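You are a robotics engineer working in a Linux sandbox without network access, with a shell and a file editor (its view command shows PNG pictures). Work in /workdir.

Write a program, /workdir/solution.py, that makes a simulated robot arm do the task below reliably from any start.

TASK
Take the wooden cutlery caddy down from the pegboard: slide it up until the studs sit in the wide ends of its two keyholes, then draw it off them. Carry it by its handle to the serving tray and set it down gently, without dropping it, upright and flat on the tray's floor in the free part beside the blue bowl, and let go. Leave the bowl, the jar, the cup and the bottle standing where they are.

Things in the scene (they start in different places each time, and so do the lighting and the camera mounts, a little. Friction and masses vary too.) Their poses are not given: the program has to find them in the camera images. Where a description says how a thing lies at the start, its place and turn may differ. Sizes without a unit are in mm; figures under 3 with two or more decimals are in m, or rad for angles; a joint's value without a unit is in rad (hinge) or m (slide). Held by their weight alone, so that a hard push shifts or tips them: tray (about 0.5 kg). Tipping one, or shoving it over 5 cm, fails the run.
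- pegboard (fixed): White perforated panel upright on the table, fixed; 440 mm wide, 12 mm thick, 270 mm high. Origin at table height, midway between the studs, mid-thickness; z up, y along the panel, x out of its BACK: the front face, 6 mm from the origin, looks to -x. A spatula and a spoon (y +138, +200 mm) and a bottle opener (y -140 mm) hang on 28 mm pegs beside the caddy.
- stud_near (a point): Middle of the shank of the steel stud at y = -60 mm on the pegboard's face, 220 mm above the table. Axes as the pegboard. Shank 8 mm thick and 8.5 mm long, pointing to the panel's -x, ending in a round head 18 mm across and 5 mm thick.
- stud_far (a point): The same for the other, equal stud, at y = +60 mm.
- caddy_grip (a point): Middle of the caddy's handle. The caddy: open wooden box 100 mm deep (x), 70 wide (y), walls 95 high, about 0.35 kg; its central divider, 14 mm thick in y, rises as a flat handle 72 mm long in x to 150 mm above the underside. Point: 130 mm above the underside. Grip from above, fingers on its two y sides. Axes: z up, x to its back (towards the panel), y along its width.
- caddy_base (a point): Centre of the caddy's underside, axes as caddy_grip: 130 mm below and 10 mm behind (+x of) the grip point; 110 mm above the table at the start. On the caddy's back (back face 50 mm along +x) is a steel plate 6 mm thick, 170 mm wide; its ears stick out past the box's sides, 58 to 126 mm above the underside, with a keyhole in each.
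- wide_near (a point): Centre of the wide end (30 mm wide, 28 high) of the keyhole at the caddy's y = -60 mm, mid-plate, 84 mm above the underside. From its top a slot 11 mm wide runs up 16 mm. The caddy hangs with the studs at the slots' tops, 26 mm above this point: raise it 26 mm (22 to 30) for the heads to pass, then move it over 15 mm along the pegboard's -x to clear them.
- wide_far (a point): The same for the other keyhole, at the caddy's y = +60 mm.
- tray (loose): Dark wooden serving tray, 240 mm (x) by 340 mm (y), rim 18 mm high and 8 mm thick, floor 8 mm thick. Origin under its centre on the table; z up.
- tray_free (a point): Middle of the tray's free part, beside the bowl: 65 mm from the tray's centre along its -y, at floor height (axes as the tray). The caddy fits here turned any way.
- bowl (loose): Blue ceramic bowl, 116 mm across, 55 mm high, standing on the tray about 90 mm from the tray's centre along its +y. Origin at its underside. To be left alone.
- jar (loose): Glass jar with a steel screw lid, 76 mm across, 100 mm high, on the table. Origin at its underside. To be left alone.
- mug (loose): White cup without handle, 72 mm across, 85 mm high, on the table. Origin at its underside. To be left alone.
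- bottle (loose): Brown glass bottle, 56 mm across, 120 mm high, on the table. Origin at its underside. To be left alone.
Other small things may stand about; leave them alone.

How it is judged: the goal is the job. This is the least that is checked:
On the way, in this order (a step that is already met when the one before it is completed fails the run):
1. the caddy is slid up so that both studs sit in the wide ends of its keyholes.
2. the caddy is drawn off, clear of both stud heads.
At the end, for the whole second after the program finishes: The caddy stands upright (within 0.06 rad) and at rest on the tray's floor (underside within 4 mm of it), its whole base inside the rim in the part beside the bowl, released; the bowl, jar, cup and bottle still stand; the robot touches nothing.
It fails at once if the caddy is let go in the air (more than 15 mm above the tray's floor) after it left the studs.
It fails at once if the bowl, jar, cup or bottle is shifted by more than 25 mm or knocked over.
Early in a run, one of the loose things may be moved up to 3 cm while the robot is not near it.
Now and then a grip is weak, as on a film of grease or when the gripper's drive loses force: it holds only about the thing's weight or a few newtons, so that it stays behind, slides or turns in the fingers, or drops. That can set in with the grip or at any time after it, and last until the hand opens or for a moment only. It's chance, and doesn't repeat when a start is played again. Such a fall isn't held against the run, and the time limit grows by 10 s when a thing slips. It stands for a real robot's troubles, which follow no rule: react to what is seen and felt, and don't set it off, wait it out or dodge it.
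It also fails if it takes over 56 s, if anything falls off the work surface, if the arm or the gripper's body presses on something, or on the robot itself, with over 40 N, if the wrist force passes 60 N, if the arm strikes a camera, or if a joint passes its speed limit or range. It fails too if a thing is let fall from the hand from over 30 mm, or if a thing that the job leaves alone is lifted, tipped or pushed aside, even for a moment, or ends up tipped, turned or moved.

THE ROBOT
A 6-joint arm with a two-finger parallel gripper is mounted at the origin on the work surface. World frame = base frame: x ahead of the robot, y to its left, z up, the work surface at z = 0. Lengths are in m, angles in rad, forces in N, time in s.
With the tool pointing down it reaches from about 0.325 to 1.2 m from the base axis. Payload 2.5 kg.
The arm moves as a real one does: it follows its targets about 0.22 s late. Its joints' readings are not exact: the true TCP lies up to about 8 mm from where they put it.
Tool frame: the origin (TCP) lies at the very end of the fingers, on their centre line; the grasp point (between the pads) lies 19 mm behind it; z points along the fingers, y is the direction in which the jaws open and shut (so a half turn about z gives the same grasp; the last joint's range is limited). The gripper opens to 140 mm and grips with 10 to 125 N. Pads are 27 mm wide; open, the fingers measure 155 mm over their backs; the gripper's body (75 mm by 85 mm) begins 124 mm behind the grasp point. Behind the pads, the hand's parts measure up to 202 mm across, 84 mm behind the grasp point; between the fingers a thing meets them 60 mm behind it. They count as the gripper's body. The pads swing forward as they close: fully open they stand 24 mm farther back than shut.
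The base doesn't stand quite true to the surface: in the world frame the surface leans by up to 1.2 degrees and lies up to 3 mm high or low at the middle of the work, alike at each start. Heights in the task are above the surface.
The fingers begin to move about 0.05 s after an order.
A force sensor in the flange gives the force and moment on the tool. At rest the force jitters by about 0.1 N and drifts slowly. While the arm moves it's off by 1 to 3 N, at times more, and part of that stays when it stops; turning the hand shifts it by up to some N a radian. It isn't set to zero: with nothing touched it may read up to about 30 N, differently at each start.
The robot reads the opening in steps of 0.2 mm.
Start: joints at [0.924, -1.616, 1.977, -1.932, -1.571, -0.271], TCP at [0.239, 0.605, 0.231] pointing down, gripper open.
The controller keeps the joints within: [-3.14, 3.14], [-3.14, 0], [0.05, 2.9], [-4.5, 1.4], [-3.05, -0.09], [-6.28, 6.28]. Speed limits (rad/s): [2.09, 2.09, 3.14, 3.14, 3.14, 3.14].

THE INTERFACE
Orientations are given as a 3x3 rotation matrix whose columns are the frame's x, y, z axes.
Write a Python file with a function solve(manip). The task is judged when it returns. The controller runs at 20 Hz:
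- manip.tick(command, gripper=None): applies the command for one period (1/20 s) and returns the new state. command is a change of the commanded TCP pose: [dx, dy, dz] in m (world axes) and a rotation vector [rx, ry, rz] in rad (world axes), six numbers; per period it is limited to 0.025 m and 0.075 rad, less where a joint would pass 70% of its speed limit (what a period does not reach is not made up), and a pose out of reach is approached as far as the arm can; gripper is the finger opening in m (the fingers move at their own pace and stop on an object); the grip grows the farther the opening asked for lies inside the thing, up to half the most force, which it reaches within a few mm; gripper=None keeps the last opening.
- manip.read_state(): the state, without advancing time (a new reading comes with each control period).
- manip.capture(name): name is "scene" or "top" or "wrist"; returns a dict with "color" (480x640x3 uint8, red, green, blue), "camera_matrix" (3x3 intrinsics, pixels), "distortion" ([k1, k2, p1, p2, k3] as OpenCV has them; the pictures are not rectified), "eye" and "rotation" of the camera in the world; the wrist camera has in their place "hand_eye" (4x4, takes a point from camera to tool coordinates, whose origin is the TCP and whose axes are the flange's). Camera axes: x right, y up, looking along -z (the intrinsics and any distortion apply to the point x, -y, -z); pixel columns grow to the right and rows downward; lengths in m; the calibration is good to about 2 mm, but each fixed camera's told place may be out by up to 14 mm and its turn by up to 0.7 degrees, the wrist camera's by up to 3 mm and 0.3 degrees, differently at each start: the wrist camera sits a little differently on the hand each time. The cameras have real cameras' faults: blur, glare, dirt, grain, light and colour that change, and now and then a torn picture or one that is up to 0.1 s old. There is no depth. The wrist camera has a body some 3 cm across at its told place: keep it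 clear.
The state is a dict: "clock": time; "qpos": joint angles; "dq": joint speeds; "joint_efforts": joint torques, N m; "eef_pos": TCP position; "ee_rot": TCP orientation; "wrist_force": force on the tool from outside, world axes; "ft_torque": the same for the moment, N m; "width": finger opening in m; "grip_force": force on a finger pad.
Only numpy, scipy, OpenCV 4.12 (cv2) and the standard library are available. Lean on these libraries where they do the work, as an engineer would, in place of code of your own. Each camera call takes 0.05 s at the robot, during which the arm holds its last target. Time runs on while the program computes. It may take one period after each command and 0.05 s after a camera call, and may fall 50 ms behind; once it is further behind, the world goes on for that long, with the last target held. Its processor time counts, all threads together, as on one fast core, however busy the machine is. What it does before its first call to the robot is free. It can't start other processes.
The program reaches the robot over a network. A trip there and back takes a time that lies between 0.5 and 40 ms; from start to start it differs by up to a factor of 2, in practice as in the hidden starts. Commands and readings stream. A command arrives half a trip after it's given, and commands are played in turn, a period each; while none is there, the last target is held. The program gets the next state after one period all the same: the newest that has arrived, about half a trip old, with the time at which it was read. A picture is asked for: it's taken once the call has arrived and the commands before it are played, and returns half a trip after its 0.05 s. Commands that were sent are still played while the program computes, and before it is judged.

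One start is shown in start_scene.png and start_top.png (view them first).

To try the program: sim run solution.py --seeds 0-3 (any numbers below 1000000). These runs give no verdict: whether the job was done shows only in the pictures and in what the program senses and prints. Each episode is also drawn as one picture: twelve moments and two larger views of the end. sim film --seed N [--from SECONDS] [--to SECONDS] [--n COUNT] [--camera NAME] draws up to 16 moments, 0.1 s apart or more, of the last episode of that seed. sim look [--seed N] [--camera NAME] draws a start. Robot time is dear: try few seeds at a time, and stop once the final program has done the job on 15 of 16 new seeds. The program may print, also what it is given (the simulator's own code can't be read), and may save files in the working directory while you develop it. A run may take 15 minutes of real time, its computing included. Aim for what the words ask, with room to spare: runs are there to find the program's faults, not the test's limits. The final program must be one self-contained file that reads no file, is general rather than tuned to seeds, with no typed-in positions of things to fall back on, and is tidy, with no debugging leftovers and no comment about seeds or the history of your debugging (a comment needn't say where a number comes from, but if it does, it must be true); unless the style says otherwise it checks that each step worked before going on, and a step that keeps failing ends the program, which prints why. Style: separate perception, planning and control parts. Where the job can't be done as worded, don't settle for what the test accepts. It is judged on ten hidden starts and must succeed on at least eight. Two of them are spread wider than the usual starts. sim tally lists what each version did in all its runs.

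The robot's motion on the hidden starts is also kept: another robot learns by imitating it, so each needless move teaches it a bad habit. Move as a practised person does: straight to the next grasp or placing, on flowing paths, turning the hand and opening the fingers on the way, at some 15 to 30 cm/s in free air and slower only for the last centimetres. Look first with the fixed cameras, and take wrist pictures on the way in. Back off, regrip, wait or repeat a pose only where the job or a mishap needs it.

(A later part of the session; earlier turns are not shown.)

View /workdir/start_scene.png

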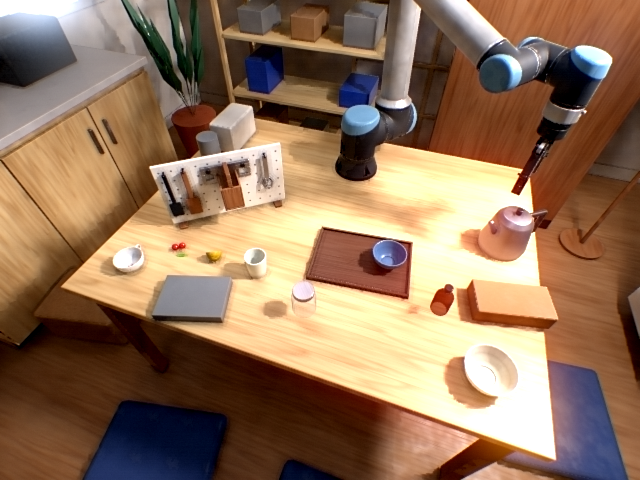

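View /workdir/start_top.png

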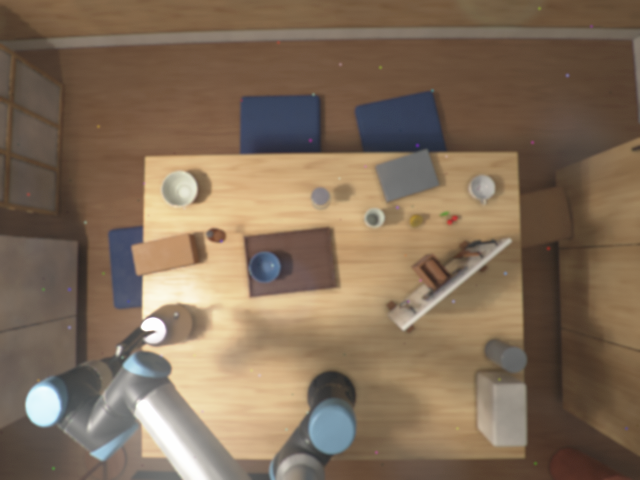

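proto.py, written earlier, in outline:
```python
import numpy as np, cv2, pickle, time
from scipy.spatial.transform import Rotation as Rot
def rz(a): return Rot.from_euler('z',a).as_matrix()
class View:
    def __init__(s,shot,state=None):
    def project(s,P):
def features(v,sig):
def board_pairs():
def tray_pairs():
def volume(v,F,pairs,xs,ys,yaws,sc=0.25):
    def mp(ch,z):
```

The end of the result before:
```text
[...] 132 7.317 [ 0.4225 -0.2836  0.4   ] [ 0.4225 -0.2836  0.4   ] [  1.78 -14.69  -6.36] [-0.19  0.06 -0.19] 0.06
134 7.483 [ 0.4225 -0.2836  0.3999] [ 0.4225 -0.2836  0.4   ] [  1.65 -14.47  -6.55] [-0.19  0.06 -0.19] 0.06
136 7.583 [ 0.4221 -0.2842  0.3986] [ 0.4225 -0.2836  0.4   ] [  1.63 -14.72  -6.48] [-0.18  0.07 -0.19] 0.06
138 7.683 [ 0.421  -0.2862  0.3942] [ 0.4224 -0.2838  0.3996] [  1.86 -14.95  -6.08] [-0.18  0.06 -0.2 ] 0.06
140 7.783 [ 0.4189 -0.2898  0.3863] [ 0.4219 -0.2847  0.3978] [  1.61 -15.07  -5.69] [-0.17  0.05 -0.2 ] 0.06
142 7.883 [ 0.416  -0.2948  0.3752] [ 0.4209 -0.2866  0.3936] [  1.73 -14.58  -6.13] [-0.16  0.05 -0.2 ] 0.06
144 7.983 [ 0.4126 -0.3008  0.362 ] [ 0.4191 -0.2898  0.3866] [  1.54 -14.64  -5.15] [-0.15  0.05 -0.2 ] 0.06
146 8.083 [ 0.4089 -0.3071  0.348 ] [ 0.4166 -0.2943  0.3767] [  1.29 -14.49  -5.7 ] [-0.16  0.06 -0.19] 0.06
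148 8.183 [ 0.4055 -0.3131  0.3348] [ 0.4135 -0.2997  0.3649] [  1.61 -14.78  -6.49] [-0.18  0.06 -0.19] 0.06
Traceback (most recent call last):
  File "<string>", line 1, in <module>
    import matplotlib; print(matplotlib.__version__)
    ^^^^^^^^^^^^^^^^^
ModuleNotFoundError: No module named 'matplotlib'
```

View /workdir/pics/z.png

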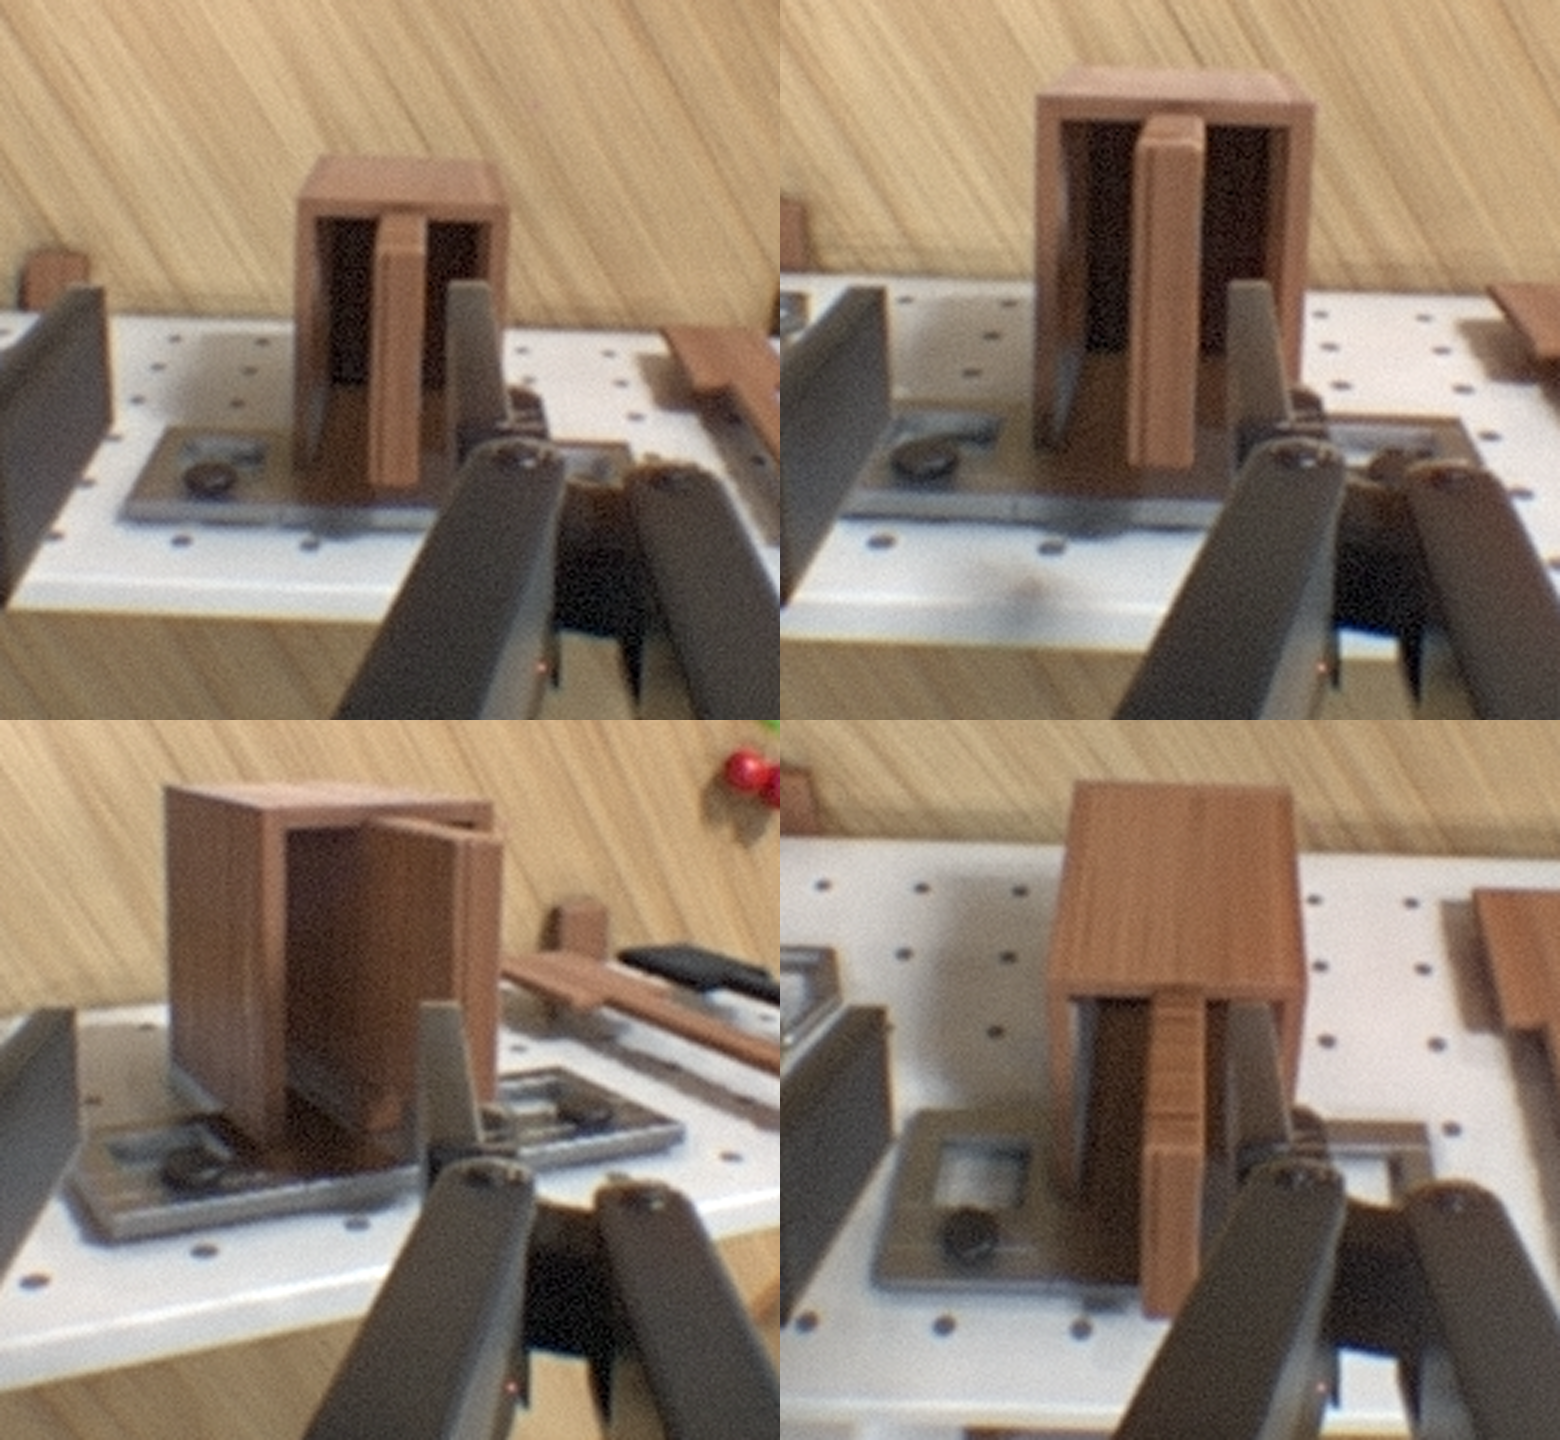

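```bash
cd /workdir; cat > ba.py <<'E'
# hand-picked points -> unknown dimensions
import pickle,numpy as np,cv2
from proto import *
from scipy.optimize import least_squares
d=pickle.load(open('data/probe_1.pkl','rb'))
S=d['shots']
o=[]
for i in (6,9):
    o.append(cv2.resize(cv2.convertScaleAbs(S[i][2]['color'][170:430,80:620,::-1],alpha=1.4),None,fx=3,fy=3,interpolation=cv2.INTER_CUBIC))
cv2.imwrite('pics/z.png',np.vstack(o))
ims=[pickle.load(open(f'data/start_{i}.pkl','rb'))['wrist']['color'][...,::-1] for i in range(16)]
cv2.imwrite('pics/z2.png',np.vstack([np.hstack([x[200:400,60:520] for x in ims[i*4:i*4+4]]) for i in range(4)]))
E
python3 ba.py
```

View /workdir/pics/z.png

View /workdir/pics/z2.png

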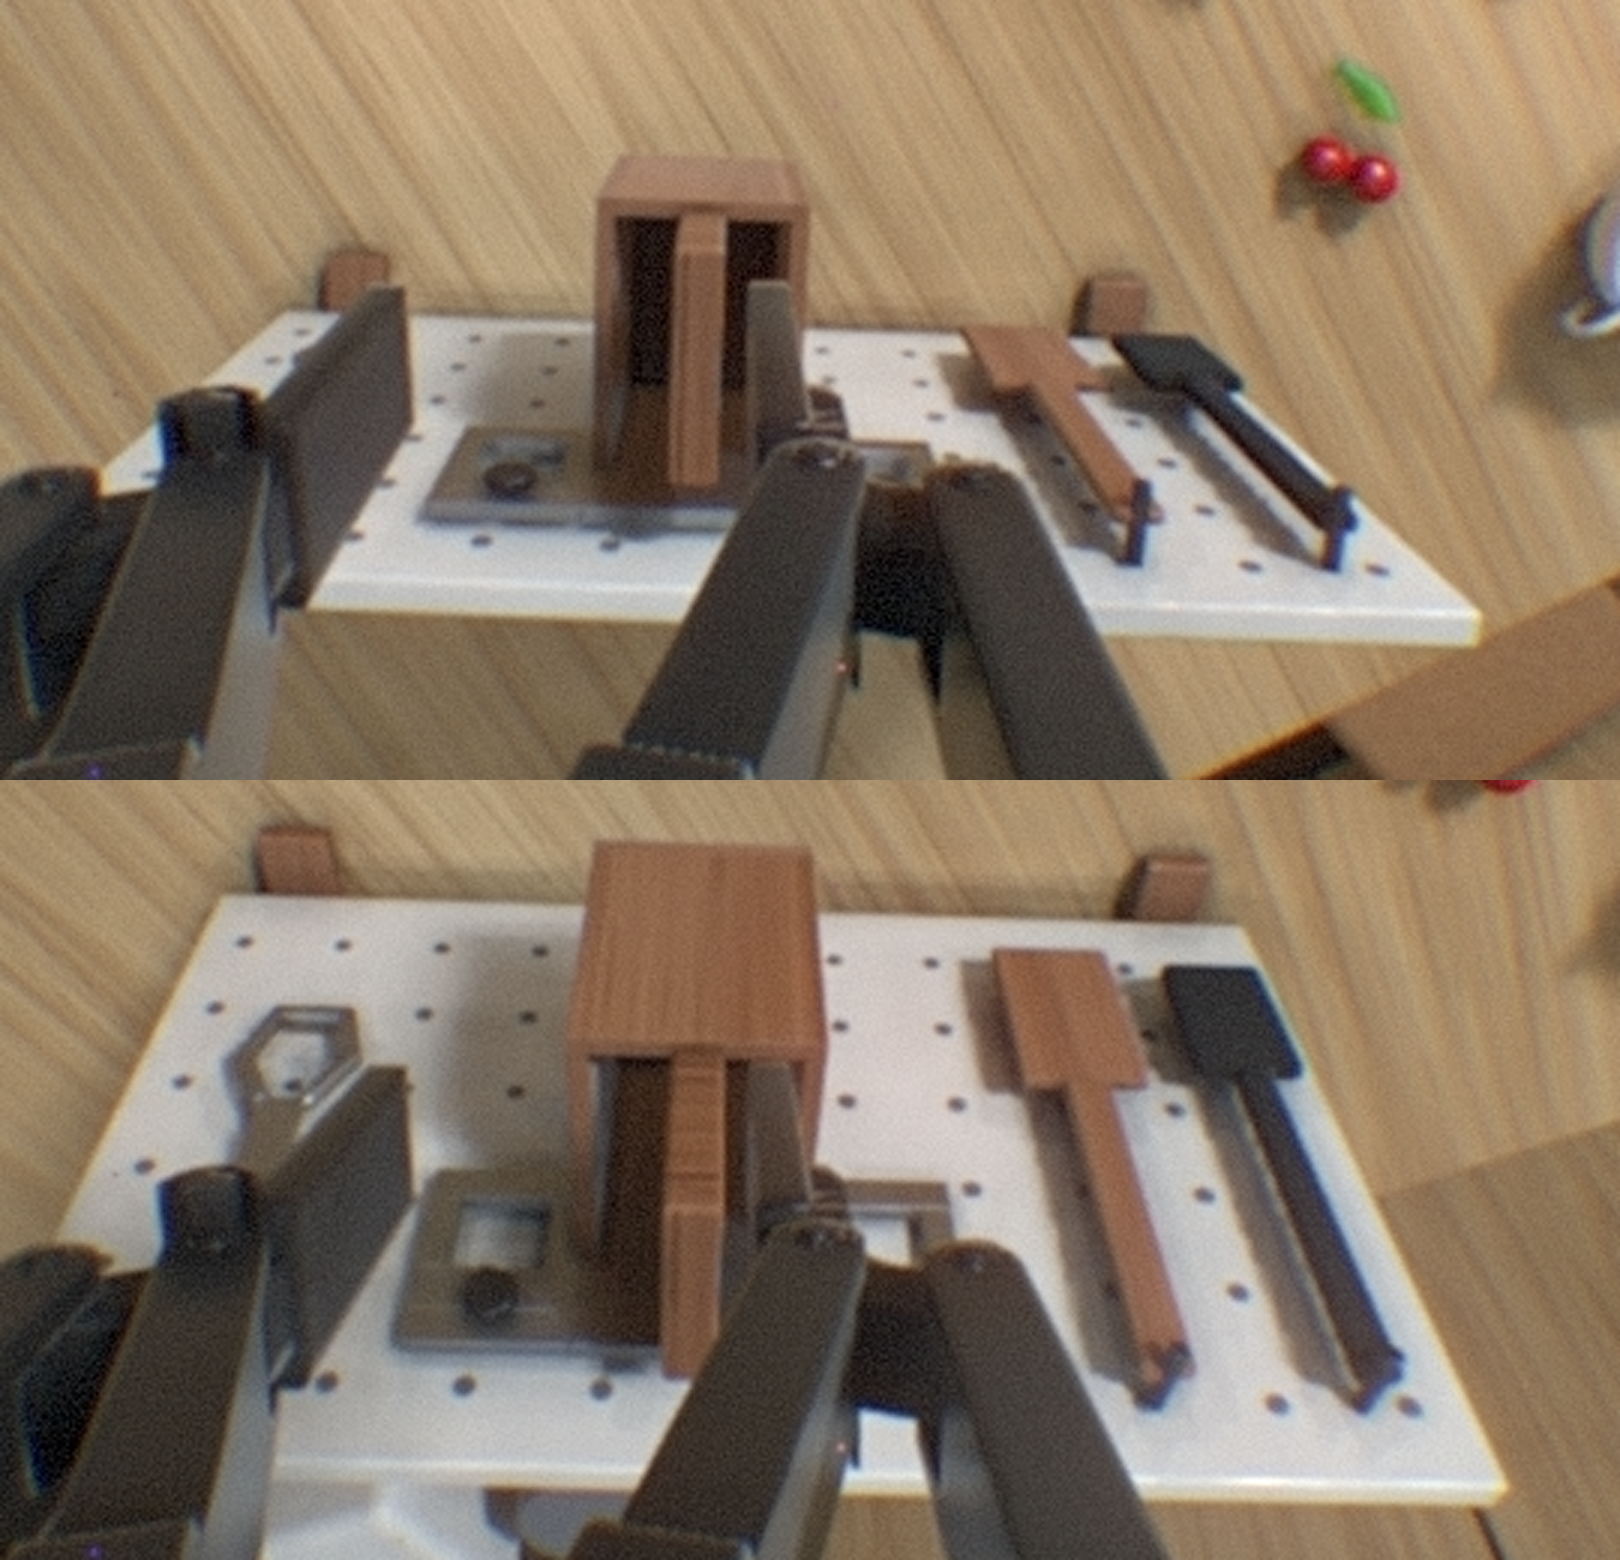

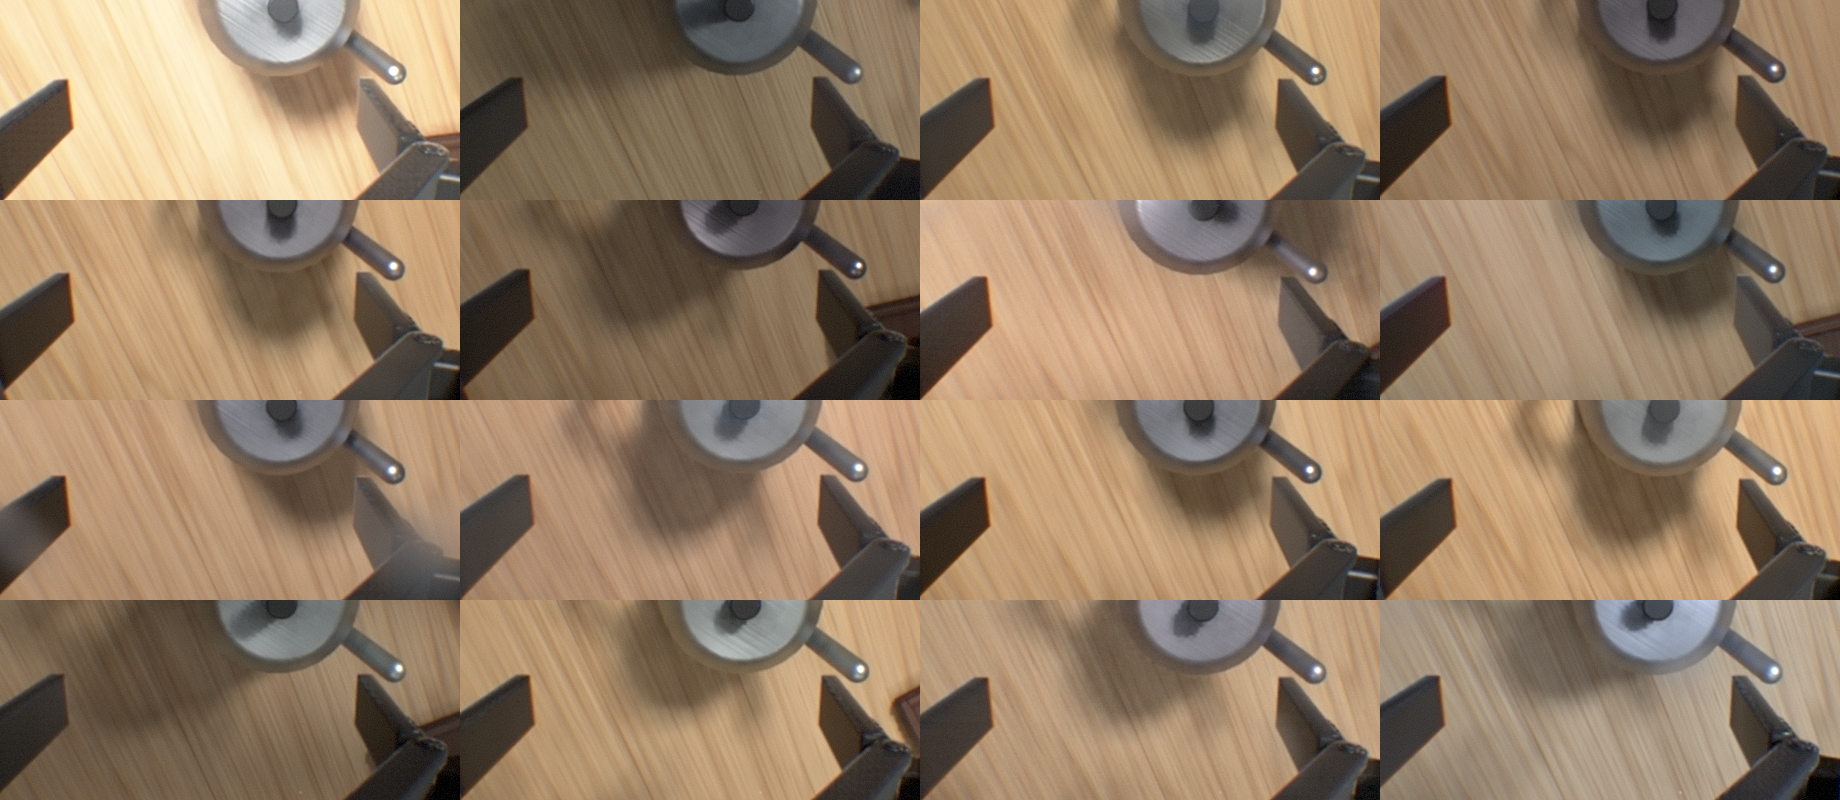

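```bash
cd /workdir; mkdir -p parts; cat > parts/a_head.py <<'E'
"""Take the cutlery caddy off the pegboard and stand it on the serving tray.

Perception  finds the things by fitting their outlines to the camera pictures.
Planning    turns the poses found into tool poses and paths.
Control     follows the paths, watches force and pictures, and runs the job.

Poses are 4x4 matrices; lengths are in m, except where a shape is listed in mm.
"""
import itertools
from collections import namedtuple

import cv2
import numpy as np
from scipy.interpolate import BSpline
from scipy.spatial.transform import Rotation

cv2.setNumThreads(1)

MM = 1e-3
DEG = np.pi / 180
UP = np.array([0.0, 0.0, 1.0])


class Failure(Exception):
    """The job cannot go on; the message says why."""


def pose(position=(0, 0, 0), turn=(0, 0, 0)):
    """Pose from a position and a rotation vector."""
    T = np.eye(4)
    T[:3, :3] = cv2.Rodrigues(np.array(turn, float))[0]
    T[:3, 3] = position
    return T


def inverse(T):
    return np.linalg.inv(T)


def apply(T, points):
    return np.asarray(points) @ T[:3, :3].T + T[:3, 3]


def rotvec(R):
    return Rotation.from_matrix(R[:3, :3]).as_rotvec()


def difference(A, B):
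    """Shift and turn (six numbers, in A's axes) that take pose A to pose B."""
    D = inverse(A) @ B
    return np.r_[D[:3, 3], rotvec(D)]


def moved(T, change):
    return T @ pose(change[:3], change[3:])


def shifted(T, offset):
    """Pose T shifted by an offset in world axes."""
    return pose(offset) @ T


def tilt(T):
    return np.arccos(np.clip(T[2, 2], -1, 1))


E
cat > parts/b_percep.py <<'E'
# ======================================================================================
# Perception
# ======================================================================================

# Tones: weights on log red, green and blue by which a thing's inside exceeds its outside.
WHITE, DARK, BLUE, ANY = (0, 0.3, 0.7), (-0.4, -0.6, 0), (-0.7, 0, 0.7), (0, 0, 0)


class Shape:
    """Points along a thing's edges, and the boxes that can hide them. Built in mm."""

    def __init__(self):
        self.rows = np.zeros((0, 6, 3))  # point, tangent, inward, two face normals, tone
        self.boxes = []

    def edge(self, a, b, inward, tone, spacing, faces=((0, 0, 0), (0, 0, 0))):
        a, b = np.array(a, float), np.array(b, float)
        length = np.linalg.norm(b - a)
        count = max(1, round(length / spacing))
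        rows = [[(a + (b - a) * (i + 0.5) / count) * MM, (b - a) / length, inward, *faces, tone]
                for i in range(count)]
        self.rows = np.concatenate([self.rows, rows])
        return self

    def box(self, low, high, tone, spacing):
        """A solid box; its edges count only where they are part of its silhouette."""
        ends, axes = np.array([low, high], float), np.eye(3)
        self.boxes.append(ends * MM)
        for along, i, j in itertools.product(range(3), (0, 1), (0, 1)):
            u, v = (along + 1) % 3, (along + 2) % 3
            line = ends.copy()
            line[:, u], line[:, v] = ends[i, u], ends[j, v]
            faces = (axes[u] * (2 * i - 1), axes[v] * (2 * j - 1))
            self.edge(*line, -faces[0] - faces[1], tone, spacing, faces)
        return self

    def add(self, other, T):
        rows = other.rows.copy()
        rows[:, :5] = rows[:, :5] @ T[:3, :3].T
        rows[:, 0] += T[:3, 3]
        self.rows = np.concatenate([self.rows, rows])
        self.boxes += [apply(T, box) for box in other.boxes]
        return self

    def visible(self, eye):
        """The rows that can be seen from a point given in the shape's frame."""
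        ray = eye - self.rows[:, 0]
        facing = np.einsum("nkj,nj->nk", self.rows[:, 3:5], ray) > 0
        keep = (facing[:, 0] != facing[:, 1]) | ~self.rows[:, 3].any(axis=1)
        rows, ray = self.rows[keep], ray[keep] + 1e-9
        for low, high in self.boxes:
            t = np.stack([low + MM - rows[:, 0], high - MM - rows[:, 0]]) / ray
            clear = t.min(0).max(1).clip(0) > t.max(0).min(1)
            rows, ray = rows[clear], ray[clear]
        return rows


def caddy_shape():
    shape = Shape().box((-50, -35, 0), (50, 35, 95), ANY, 6)
    shape.box((-46, -7, 95), (26, 7, 150), ANY, 8)
    shape.box((50, -85, 58), (56, 85, 126), ANY, 12)
    for side in (-1, 1):  # the walls' tops are lighter than the inside
        shape.edge((-44, 11 * side, 95), (-44, 28 * side, 95), (1, 0, 0), DARK, 4)
        shape.edge((-42, 29 * side, 95), (20, 29 * side, 95), (0, -side, 0), DARK, 6)
    return shape


def bowl_shape():
    shape = Shape()
    ring = [np.array([np.cos(a), np.sin(a), 0]) for a in np.linspace(0, 2 * np.pi, 37)]
    for a, b in zip(ring, ring[1:]):
        shape.edge(58 * a + 55 * UP, 58 * b + 55 * UP, -a - b, BLUE, 20)
    return shape


def pad_setback(width):
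    """How far behind the TCP the fingertips are; they swing on links 100 mm long."""
    return 0.1 * (1 - np.sqrt(1 - (5 * width - 0.05) ** 2))


def pads_shape(width):
    """The tips of the two finger pads in the tool frame."""
    shape, y, z = Shape(), width / 2 / MM, -pad_setback(width) / MM
    for side in (-1, 1):
        shape.edge((-12, side * y, z), (12, side * y, z), (0, side, 0), DARK, 2)
        shape.edge((13.5, side * (y + 1), z), (13.5, side * (y + 6), z), (-1, 0, 0), DARK, 1)
    return shape


def finger_hulls(width):
    """Corner points of convex parts that cover the fingers, in the tool frame."""
    y, z = width / 2 / MM, -pad_setback(width) / MM
    pad = [(16, y - 2, z + 2), (16, y + 10, z + 2), (16, y - 2, z - 68), (16, y + 17, z - 50)]
    links = [(21, y - 2, z - 62), (17, y + 36, z - 66), (22, 2, -165), (17, 72, -150),
             (17, y + 48, z - 110)]
    return [np.array([(sx * x, sy * v, w) for x, v, w in part for sx in (-1, 1)]) * MM
            for part in (pad, links) for sy in (-1, 1)]


HANGING = pose((-0.0627, 0, 0.110), (0, -0.0, 0))  # the caddy's base in the pegboard's frame
CADDY = caddy_shape()
PANEL = Shape().box((-6, -200, 0), (6, 240, 270), WHITE, 10)
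HUNG_PANEL = Shape().add(PANEL, np.eye(4)).add(CADDY, HANGING)
TRAY = Shape().box((-120, -170, 0), (120, 170, 18), DARK, 10)
BOWL = bowl_shape()


class View:
    """One picture and the camera that took it (x right, y down, z ahead)."""

    def __init__(self, shot, camera):
        self.matrix, self.distortion = shot["camera_matrix"], shot["distortion"]
        self.camera = camera @ np.diag([1.0, -1, -1, 1])
        smooth = cv2.GaussianBlur(shot["color"].astype(np.float32), (0, 0), 1.0)
        self.image = cv2.log(smooth + 25)
        self.hidden = np.ones(self.image.shape[:2], np.uint8)
        self.hidden[4:-4, 4:-4] = 0

    def project(self, points):
        local = apply(inverse(self.camera), points)
        xy = local[..., :2] / np.maximum(local[..., 2:], 0.02)
        r2 = np.minimum((xy * xy).sum(-1, keepdims=True), 2.0)
        k1, k2, _, _, k3 = self.distortion
        xy = xy * (1 + r2 * (k1 + r2 * (k2 + r2 * k3)))
        return xy * np.diag(self.matrix)[:2] + self.matrix[:2, 2]

    def hide(self, points):
        hull = cv2.convexHull(self.project(points).clip(-5000, 5000).astype(np.int32))
        cv2.fillConvexPoly(self.hidden, hull, 1)

    def sample(self, layer, pixels, method=cv2.INTER_LINEAR):
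        return cv2.remap(layer, pixels.astype(np.float32), None, method,
                         borderMode=cv2.BORDER_REPLICATE)


class EdgeScan:
    """Edge strength along the normals of a shape's outline, drawn into a view at a pose."""

    def __init__(self, view, shape, T, reach):
        rows = shape.visible(apply(inverse(T), view.camera[:3, 3]))
        pixels = view.project(apply(T, rows[:, 0]))
        shown = view.sample(view.hidden, pixels[None], cv2.INTER_NEAREST)[0] == 0
        rows, self.pixels = rows[shown], pixels[shown]
        self.count, self.reach = len(rows), reach
        if not self.count:
            return

        def flow(direction):
            return (view.project(apply(T, rows[:, 0] + 1e-4 * direction)) - self.pixels) / 1e-4

        along = flow(rows[:, 1])
        along /= np.linalg.norm(along, axis=1, keepdims=True) + 1e-9
        normal = along[:, ::-1] * (1, -1)
        normal *= np.sign((normal * flow(rows[:, 2])).sum(1, keepdims=True))
        slide = np.stack([(normal * flow(axis)).sum(1) for axis in np.eye(3)], axis=1)
        self.normal = normal
        self.jacobian = np.hstack([slide, np.cross(rows[:, 0], slide)])

        line = self.pixels[:, None] + np.arange(-reach - 1, reach + 2)[:, None] * normal[:, None]
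        colour = sum(view.sample(view.image, line + k * along[:, None]) for k in (-2, 0, 2)) / 3
        step, tone = colour[:, 2:] - colour[:, :-2], rows[:, 5]
        signed = np.einsum("nkc,nc->nk", step, tone).clip(0)
        self.strength = np.where(tone.any(1)[:, None], signed, np.sqrt((step * step).mean(2)))
        self.strength *= view.sample(view.hidden, line[:, 1:-1], cv2.INTER_NEAREST) == 0

    def best_change(self, changes):
        """Of many small changes of pose, the one that lays the outline on the most edges."""
        score = cv2.blur((self.strength / (self.strength + 0.1)).astype(np.float32), (5, 1))
        score[:, [0, -1]] = 0
        index = (changes @ self.jacobian.T + self.reach + 0.5).clip(0, 2 * self.reach).astype(int)
        return changes[score[np.arange(self.count), index].sum(1).argmax()]

    def nearest_edges(self, expected, window):
        """Offsets of, and trust in, the edges found about the expected offsets (pixels)."""
        s, offsets = self.strength, np.arange(1 - self.reach, self.reach)
        peak = s[:, 1:-1] * ((s[:, 1:-1] >= s[:, :-2]) & (s[:, 1:-1] > s[:, 2:]))
        weighed = peak * np.exp(-0.5 * ((offsets - expected[:, None]) / window) ** 2)
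        n, k = np.arange(self.count), weighed.argmax(1)
        left, top, right = s[n, k], s[n, k + 1], s[n, k + 2]
        fine = (0.5 * (right - left) / np.maximum(2 * top - left - right, 1e-6)).clip(-0.5, 0.5)
        return offsets[k] + fine, peak[n, k] ** 2 / (peak[n, k] ** 2 + 0.05 ** 2)


Fit = namedtuple("Fit", "pose support count")


def grid(spans, steps):
    """All changes of pose within the spans, at about the given steps."""
    axes = [np.linspace(-a, a, 2 * round(a / b) + 1) for a, b in zip(spans, steps)]
    return np.stack(np.meshgrid(*axes), axis=-1).reshape(-1, 6)


def fit_shape(view, shape, guess, sigma, search=None, reach=30):
    """Pose near the guess at which the shape's outline lies on the picture's edges.

    sigma is the doubt in each of the guess's six coordinates; search is a grid of
    changes to try first. Support is the share of the outline that found an edge.
    """
    if search is not None:
        scan = EdgeScan(view, shape, guess, reach)
        if scan.count < 12:
            return Fit(guess, 0.0, 0)
        guess = moved(guess, scan.best_change(search))
    T, prior = guess, np.diag(np.maximum(sigma, 1e-6) ** -2.0)
    for windows in ((5.0, 4.0, 3.0), (2.5, 2.0, 1.5, 1.5)):
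        scan = EdgeScan(view, shape, T, 10)
        if scan.count < 12:
            return Fit(guess, 0.0, 0)
        J, drift, change = scan.jacobian, difference(guess, T), np.zeros(6)
        for window in windows:
            offsets, trust = scan.nearest_edges(J @ change, window)
            weight = 0.5 * trust / (1 + ((offsets - J @ change) / (0.7 * window)) ** 2) ** 2
            change = np.linalg.solve(J.T * weight @ J + prior,
                                     J.T @ (weight * offsets) - prior @ drift)
        T = moved(T, change)
    return Fit(T, float(np.mean(trust * (np.abs(offsets - J @ change) < 1.5))), scan.count)


E
cat > dev.py <<'E'
import pickle,glob
exec(open('parts/a_head.py').read()+open('parts/b_percep.py').read())
np.set_printoptions(precision=2,suppress=True,linewidth=200)
U=np.array([1e3]*3+[1/DEG]*3)
def tool(s):
    T=np.eye(4);T[:3,:3]=s['ee_rot'];T[:3,3]=s['eef_pos'];return T
def draw(shot,view,items,sc=2):
    im=cv2.resize(shot['color'][...,::-1],None,fx=sc,fy=sc,interpolation=cv2.INTER_CUBIC)
    cs,_=cv2.findContours(cv2.resize(view.hidden,None,fx=sc,fy=sc),cv2.RETR_LIST,cv2.CHAIN_APPROX_SIMPLE)
    cv2.drawContours(im,cs,-1,(255,100,0),1)
    for shape,T in items:
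        s=EdgeScan(view,shape,T,5)
        for p in s.pixels: cv2.circle(im,tuple(np.rint(((p+.5)*sc-.5)*16).astype(int)),20,(0,255,0),-1,cv2.LINE_AA,4)
    return im
E
cat > t1.py <<'E'
from dev import *
import time
for i in range(16):
    d=pickle.load(open(f'data/start_{i}.pkl','rb'))
    v=View(d['wrist'],d['wrist']['hand_eye'])
    f=fit_shape(v,pads_shape(0.14),np.eye(4),np.array([5,5,5,0,0,.3])/U,grid(np.array([6,6,0,0,0,0])/U,[MM]*6),16)
    print(i,difference(np.eye(4),f.pose)*U,f[1:])
d=pickle.load(open('data/probe_1.pkl','rb'))
B=pose((*d['b'][:2],0),(0,0,d['b'][2]));Tr=pose((*d['tr'][:2],0),(0,0,d['tr'][2]));ims=[]
for k,(tag,s0,c,s1,n) in enumerate(d['shots']):
    v=View(c,c['hand_eye'])
    f=fit_shape(v,pads_shape(0.06),np.eye(4),np.array([5,5,5,0,0,.3])/U,grid(np.array([6,6,0,0,0,0])/U,[MM]*6),16)
    print(k,'pads',difference(np.eye(4),f.pose)*U,f[1:])
    T=tool(s1)@inverse(f.pose);v=View(c,T@c['hand_eye'])
    for h in finger_hulls(.06): v.hide(apply(T,h))
    t=time.process_time()
    f=fit_shape(v,HUNG_PANEL,B,np.array([30,30,10,1,1,5])/U,grid(np.array([45,45,0,0,0,9])/U,np.array([4,4,1,1,1,1.5])/U),60)
    print('  hung',difference(B,f.pose)*U,f[1:],time.process_time()-t)
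    p=fit_shape(v,PANEL,f.pose,np.array([30,30,10,1,1,5])/U)
    print('  panel',difference(B,p.pose)*U,p[1:])
    cf=fit_shape(v,CADDY,f.pose@HANGING,np.array([10,10,10,2,3,2])/U)
    print('  caddy',difference(p.pose,cf.pose)*U,cf[1:])
    g=fit_shape(v,TRAY,Tr,np.array([30,30,10,1,1,5])/U,grid(np.array([45,45,0,0,0,9])/U,np.array([4,4,1,1,1,1.5])/U),60)
    print('  tray',difference(Tr,g.pose)*U,g[1:])
    ims.append(draw(c,v,[(PANEL,p.pose),(CADDY,cf.pose),(TRAY,g.pose)]))
cv2.imwrite('pics/z.png',np.vstack([np.hstack([ims[0][:800,200:1200],ims[7][160:,280:]]),np.hstack([ims[8][160:,100:1100],ims[9][160:,200:1200]])]))
E
export OMP_NUM_THREADS=1; python3 t1.py
```

View /workdir/pics/z.png

```text
0 [-2.18  0.91 -3.89  0.   -0.   -0.17] (0.8705528455891073, 34)
1 [-1.46 -1.97 -2.98  0.   -0.   -0.13] (0.9708367109983475, 34)
2 [-2.59  0.77 -1.61 -0.   -0.    0.06] (0.9772782671809229, 34)
3 [-0.39  0.06 -3.86  0.   -0.   -0.12] (0.9774906891464277, 34)
4 [-0.11  0.14 -0.16  0.   -0.   -0.21] (0.9757065055457567, 34)
5 [ 1.86  0.88 -1.36 -0.   -0.    0.04] (0.979177314068963, 34)
6 [-0.63  1.13 -4.73  0.   -0.   -0.  ] (0.9518590671997487, 34)
7 [-0.96 -0.43 -3.22  0.   -0.   -0.1 ] (0.9042295882371317, 34)
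8 [-1.15 -0.51 -3.22 -0.   -0.    0.15] (0.791889860630247, 34)
9 [-0.23  1.43 -3.06  0.   -0.   -0.01] (0.9726551558612757, 34)
10 [-2.17 -1.96 -0.92  0.   -0.   -0.18] (0.9630485716696405, 34)
11 [-2.9   1.39 -1.16  0.   -0.    0.  ] (0.9813228251321005, 34)
12 [ 0.59 -0.36 -4.78  0.   -0.   -0.05] (0.9677556244181827, 34)
13 [-0.31  1.86 -3.63  0.   -0.   -0.01] (0.9815188803614551, 34)
14 [-1.57  0.66 -2.93  0.    0.   -0.08] (0.97829515320776, 34)
15 [-0.17 -2.73 -4.46  0.   -0.   -0.03] (0.9798137216161467, 34)
0 pads [-1.66 -2.03 -3.61 -0.   -0.    0.01] (0.8750602051069769, 34)
  hung [-0.  0.  0.  0.  0.  0.] (0.0, 0) 0.0014351399999998904
  panel [-0.  0.  0.  0.  0.  0.] (0.0, 0)
  caddy [-62.7   0.  110.    0.    0.    0. ] (0.0, 0)
  tray [ 5.4  -8.56  1.17  0.06  0.79  1.19] (0.8741335577828042, 98)
1 pads [-1.68 -2.04 -3.53  0.   -0.    0.02] (0.8343409204121569, 34)
  hung [-0.  0.  0.  0.  0.  0.] (0.0, 0) 0.002403745999999929
  panel [-0.  0.  0.  0.  0.  0.] (0.0, 0)
  caddy [-62.7   0.  110.    0.    0.    0. ] (0.0, 0)
  tray [  4.98 -10.96   0.64  -0.3    0.54   0.98] (0.8839034364573729, 100)
2 pads [-1.31 -1.67 -5.08 -0.   -0.    0.04] (0.9260578816456523, 34)
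  hung [-0.  0.  0.  0.  0.  0.] (0.0, 0) 0.003901970999999893
  panel [-0.  0.  0.  0.  0.  0.] (0.0, 0)
  caddy [-62.7   0.  110.    0.    0.    0. ] (0.0, 0)
  tray [ -2.46 -18.41  -5.03   0.48  -0.34   0.96] (0.703902731585164, 101)
3 pads [-0.88 -1.53 -5.7   0.   -0.   -0.08] (0.8822747901917649, 34)
  hung [17.26  9.46  5.31 -0.08 -0.24 -0.35] (0.9606856566391067, 17) 0.00741191100000016
  panel [16.83 10.95  9.72 -0.13 -0.45 -1.12] (0.9606377251767522, 17)
  caddy [-61.87  -2.39 105.81   0.05   0.21   0.76] (0.0, 0)
  tray [ -2.28 -26.78 -14.82  -0.24  -0.03   0.69] (0.87897359609706, 75)
4 pads [-0.92 -1.33 -6.09  0.   -0.   -0.06] (0.8637031515007605, 34)
  hung [21.69 17.62 -4.32  0.25 -0.93 -1.43] (0.6469879336678926, 116) 0.05393707299999995
  panel [23.72 20.54 -7.52  0.44 -1.41 -1.9 ] (0.6961830610640967, 53)
  caddy [-60.94  -4.18 109.22  -0.28  -0.1   -0.51] (0.6628202765179362, 63)
  tray [ -0.42 -22.48 -11.38   0.16   0.01   0.56] (0.7941886771919432, 55)
5 pads [-6.13 -5.56  9.8  -0.    0.    0.02] (0.8581349181236633, 34)
  hung [11.32 21.79 10.    0.74 -1.45 -1.62] (0.6085436263190378, 194) 0.12121603800000003
  panel [11.84 22.89  8.97  0.72 -1.47 -1.69] (0.61876714196244, 71)
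  caddy [-61.73  -2.49 112.69  -0.42  -0.42  -1.31] (0.7293515175219836, 131)
  tray [  7.12 -13.34   2.42  -0.11  -0.04   0.55] (0.8302186354745409, 46)
6 pads [-6.53 -5.96 11.28 -0.    0.    0.03] (0.8603250726937551, 34)
  hung [10.18 22.33 11.19  0.81 -1.43 -1.6 ] (0.6373809636952086, 193) 0.0306433140000002
  panel [10.74 23.38 10.06  0.76 -1.43 -1.68] (0.6328643946495397, 71)
  caddy [-62.15  -2.46 112.39  -0.26  -0.25  -1.42] (0.7314351610081987, 134)
  tray [ -9.73 -12.59   2.36  -0.08  -0.03   0.76] (0.8338259123547717, 47)
7 pads [-6.95 -6.68 13.61 -0.   -0.    0.02] (0.7631206760241472, 34)
  hung [10.68 11.1   3.9  -1.34 -0.44 -3.06] (0.43540757529145585, 219) 0.03568060900000014
  panel [10.    5.4   9.82 -0.14 -1.07 -2.11] (0.6764084802239648, 88)
  caddy [-61.97  11.56 112.13  -0.44  -1.25  -0.2 ] (0.4946817039824229, 138)
  tray [-10.84 -10.5   -0.12  -0.01  -0.02   1.  ] (0.7993399050477252, 25)
8 pads [-4.42 -4.54  5.02 -0.   -0.    0.04] (0.6397971015468162, 34)
  hung [13.09 20.4   4.23  0.36 -0.94 -1.48] (0.5582205867611575, 201) 0.030584772999999954
  panel [12.72 22.29  8.59  0.35 -1.63 -1.87] (0.631106343083755, 88)
  caddy [-59.46  -2.1  100.61  -1.21   0.26   0.04] (0.591908718488242, 125)
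  tray [  3.15 -14.05   0.03  -0.     0.01   0.34] (0.897522777685355, 20)
9 pads [-5.65 -5.66 10.35 -0.   -0.   -0.04] (0.8335339859005937, 34)
  hung [22.02 -1.69 -3.68 -0.46  0.17 -2.75] (0.46556184326064726, 207) 0.030430943000000044
  panel [21.64 -1.78 -3.11  0.22 -0.01 -2.13] (0.6964772785594612, 93)
  caddy [-71.56   4.71 116.12   0.3    0.98  -0.67] (0.345192948171932, 122)
  tray [0. 0. 0. 0. 0. 0.] (0.0, 0)
```

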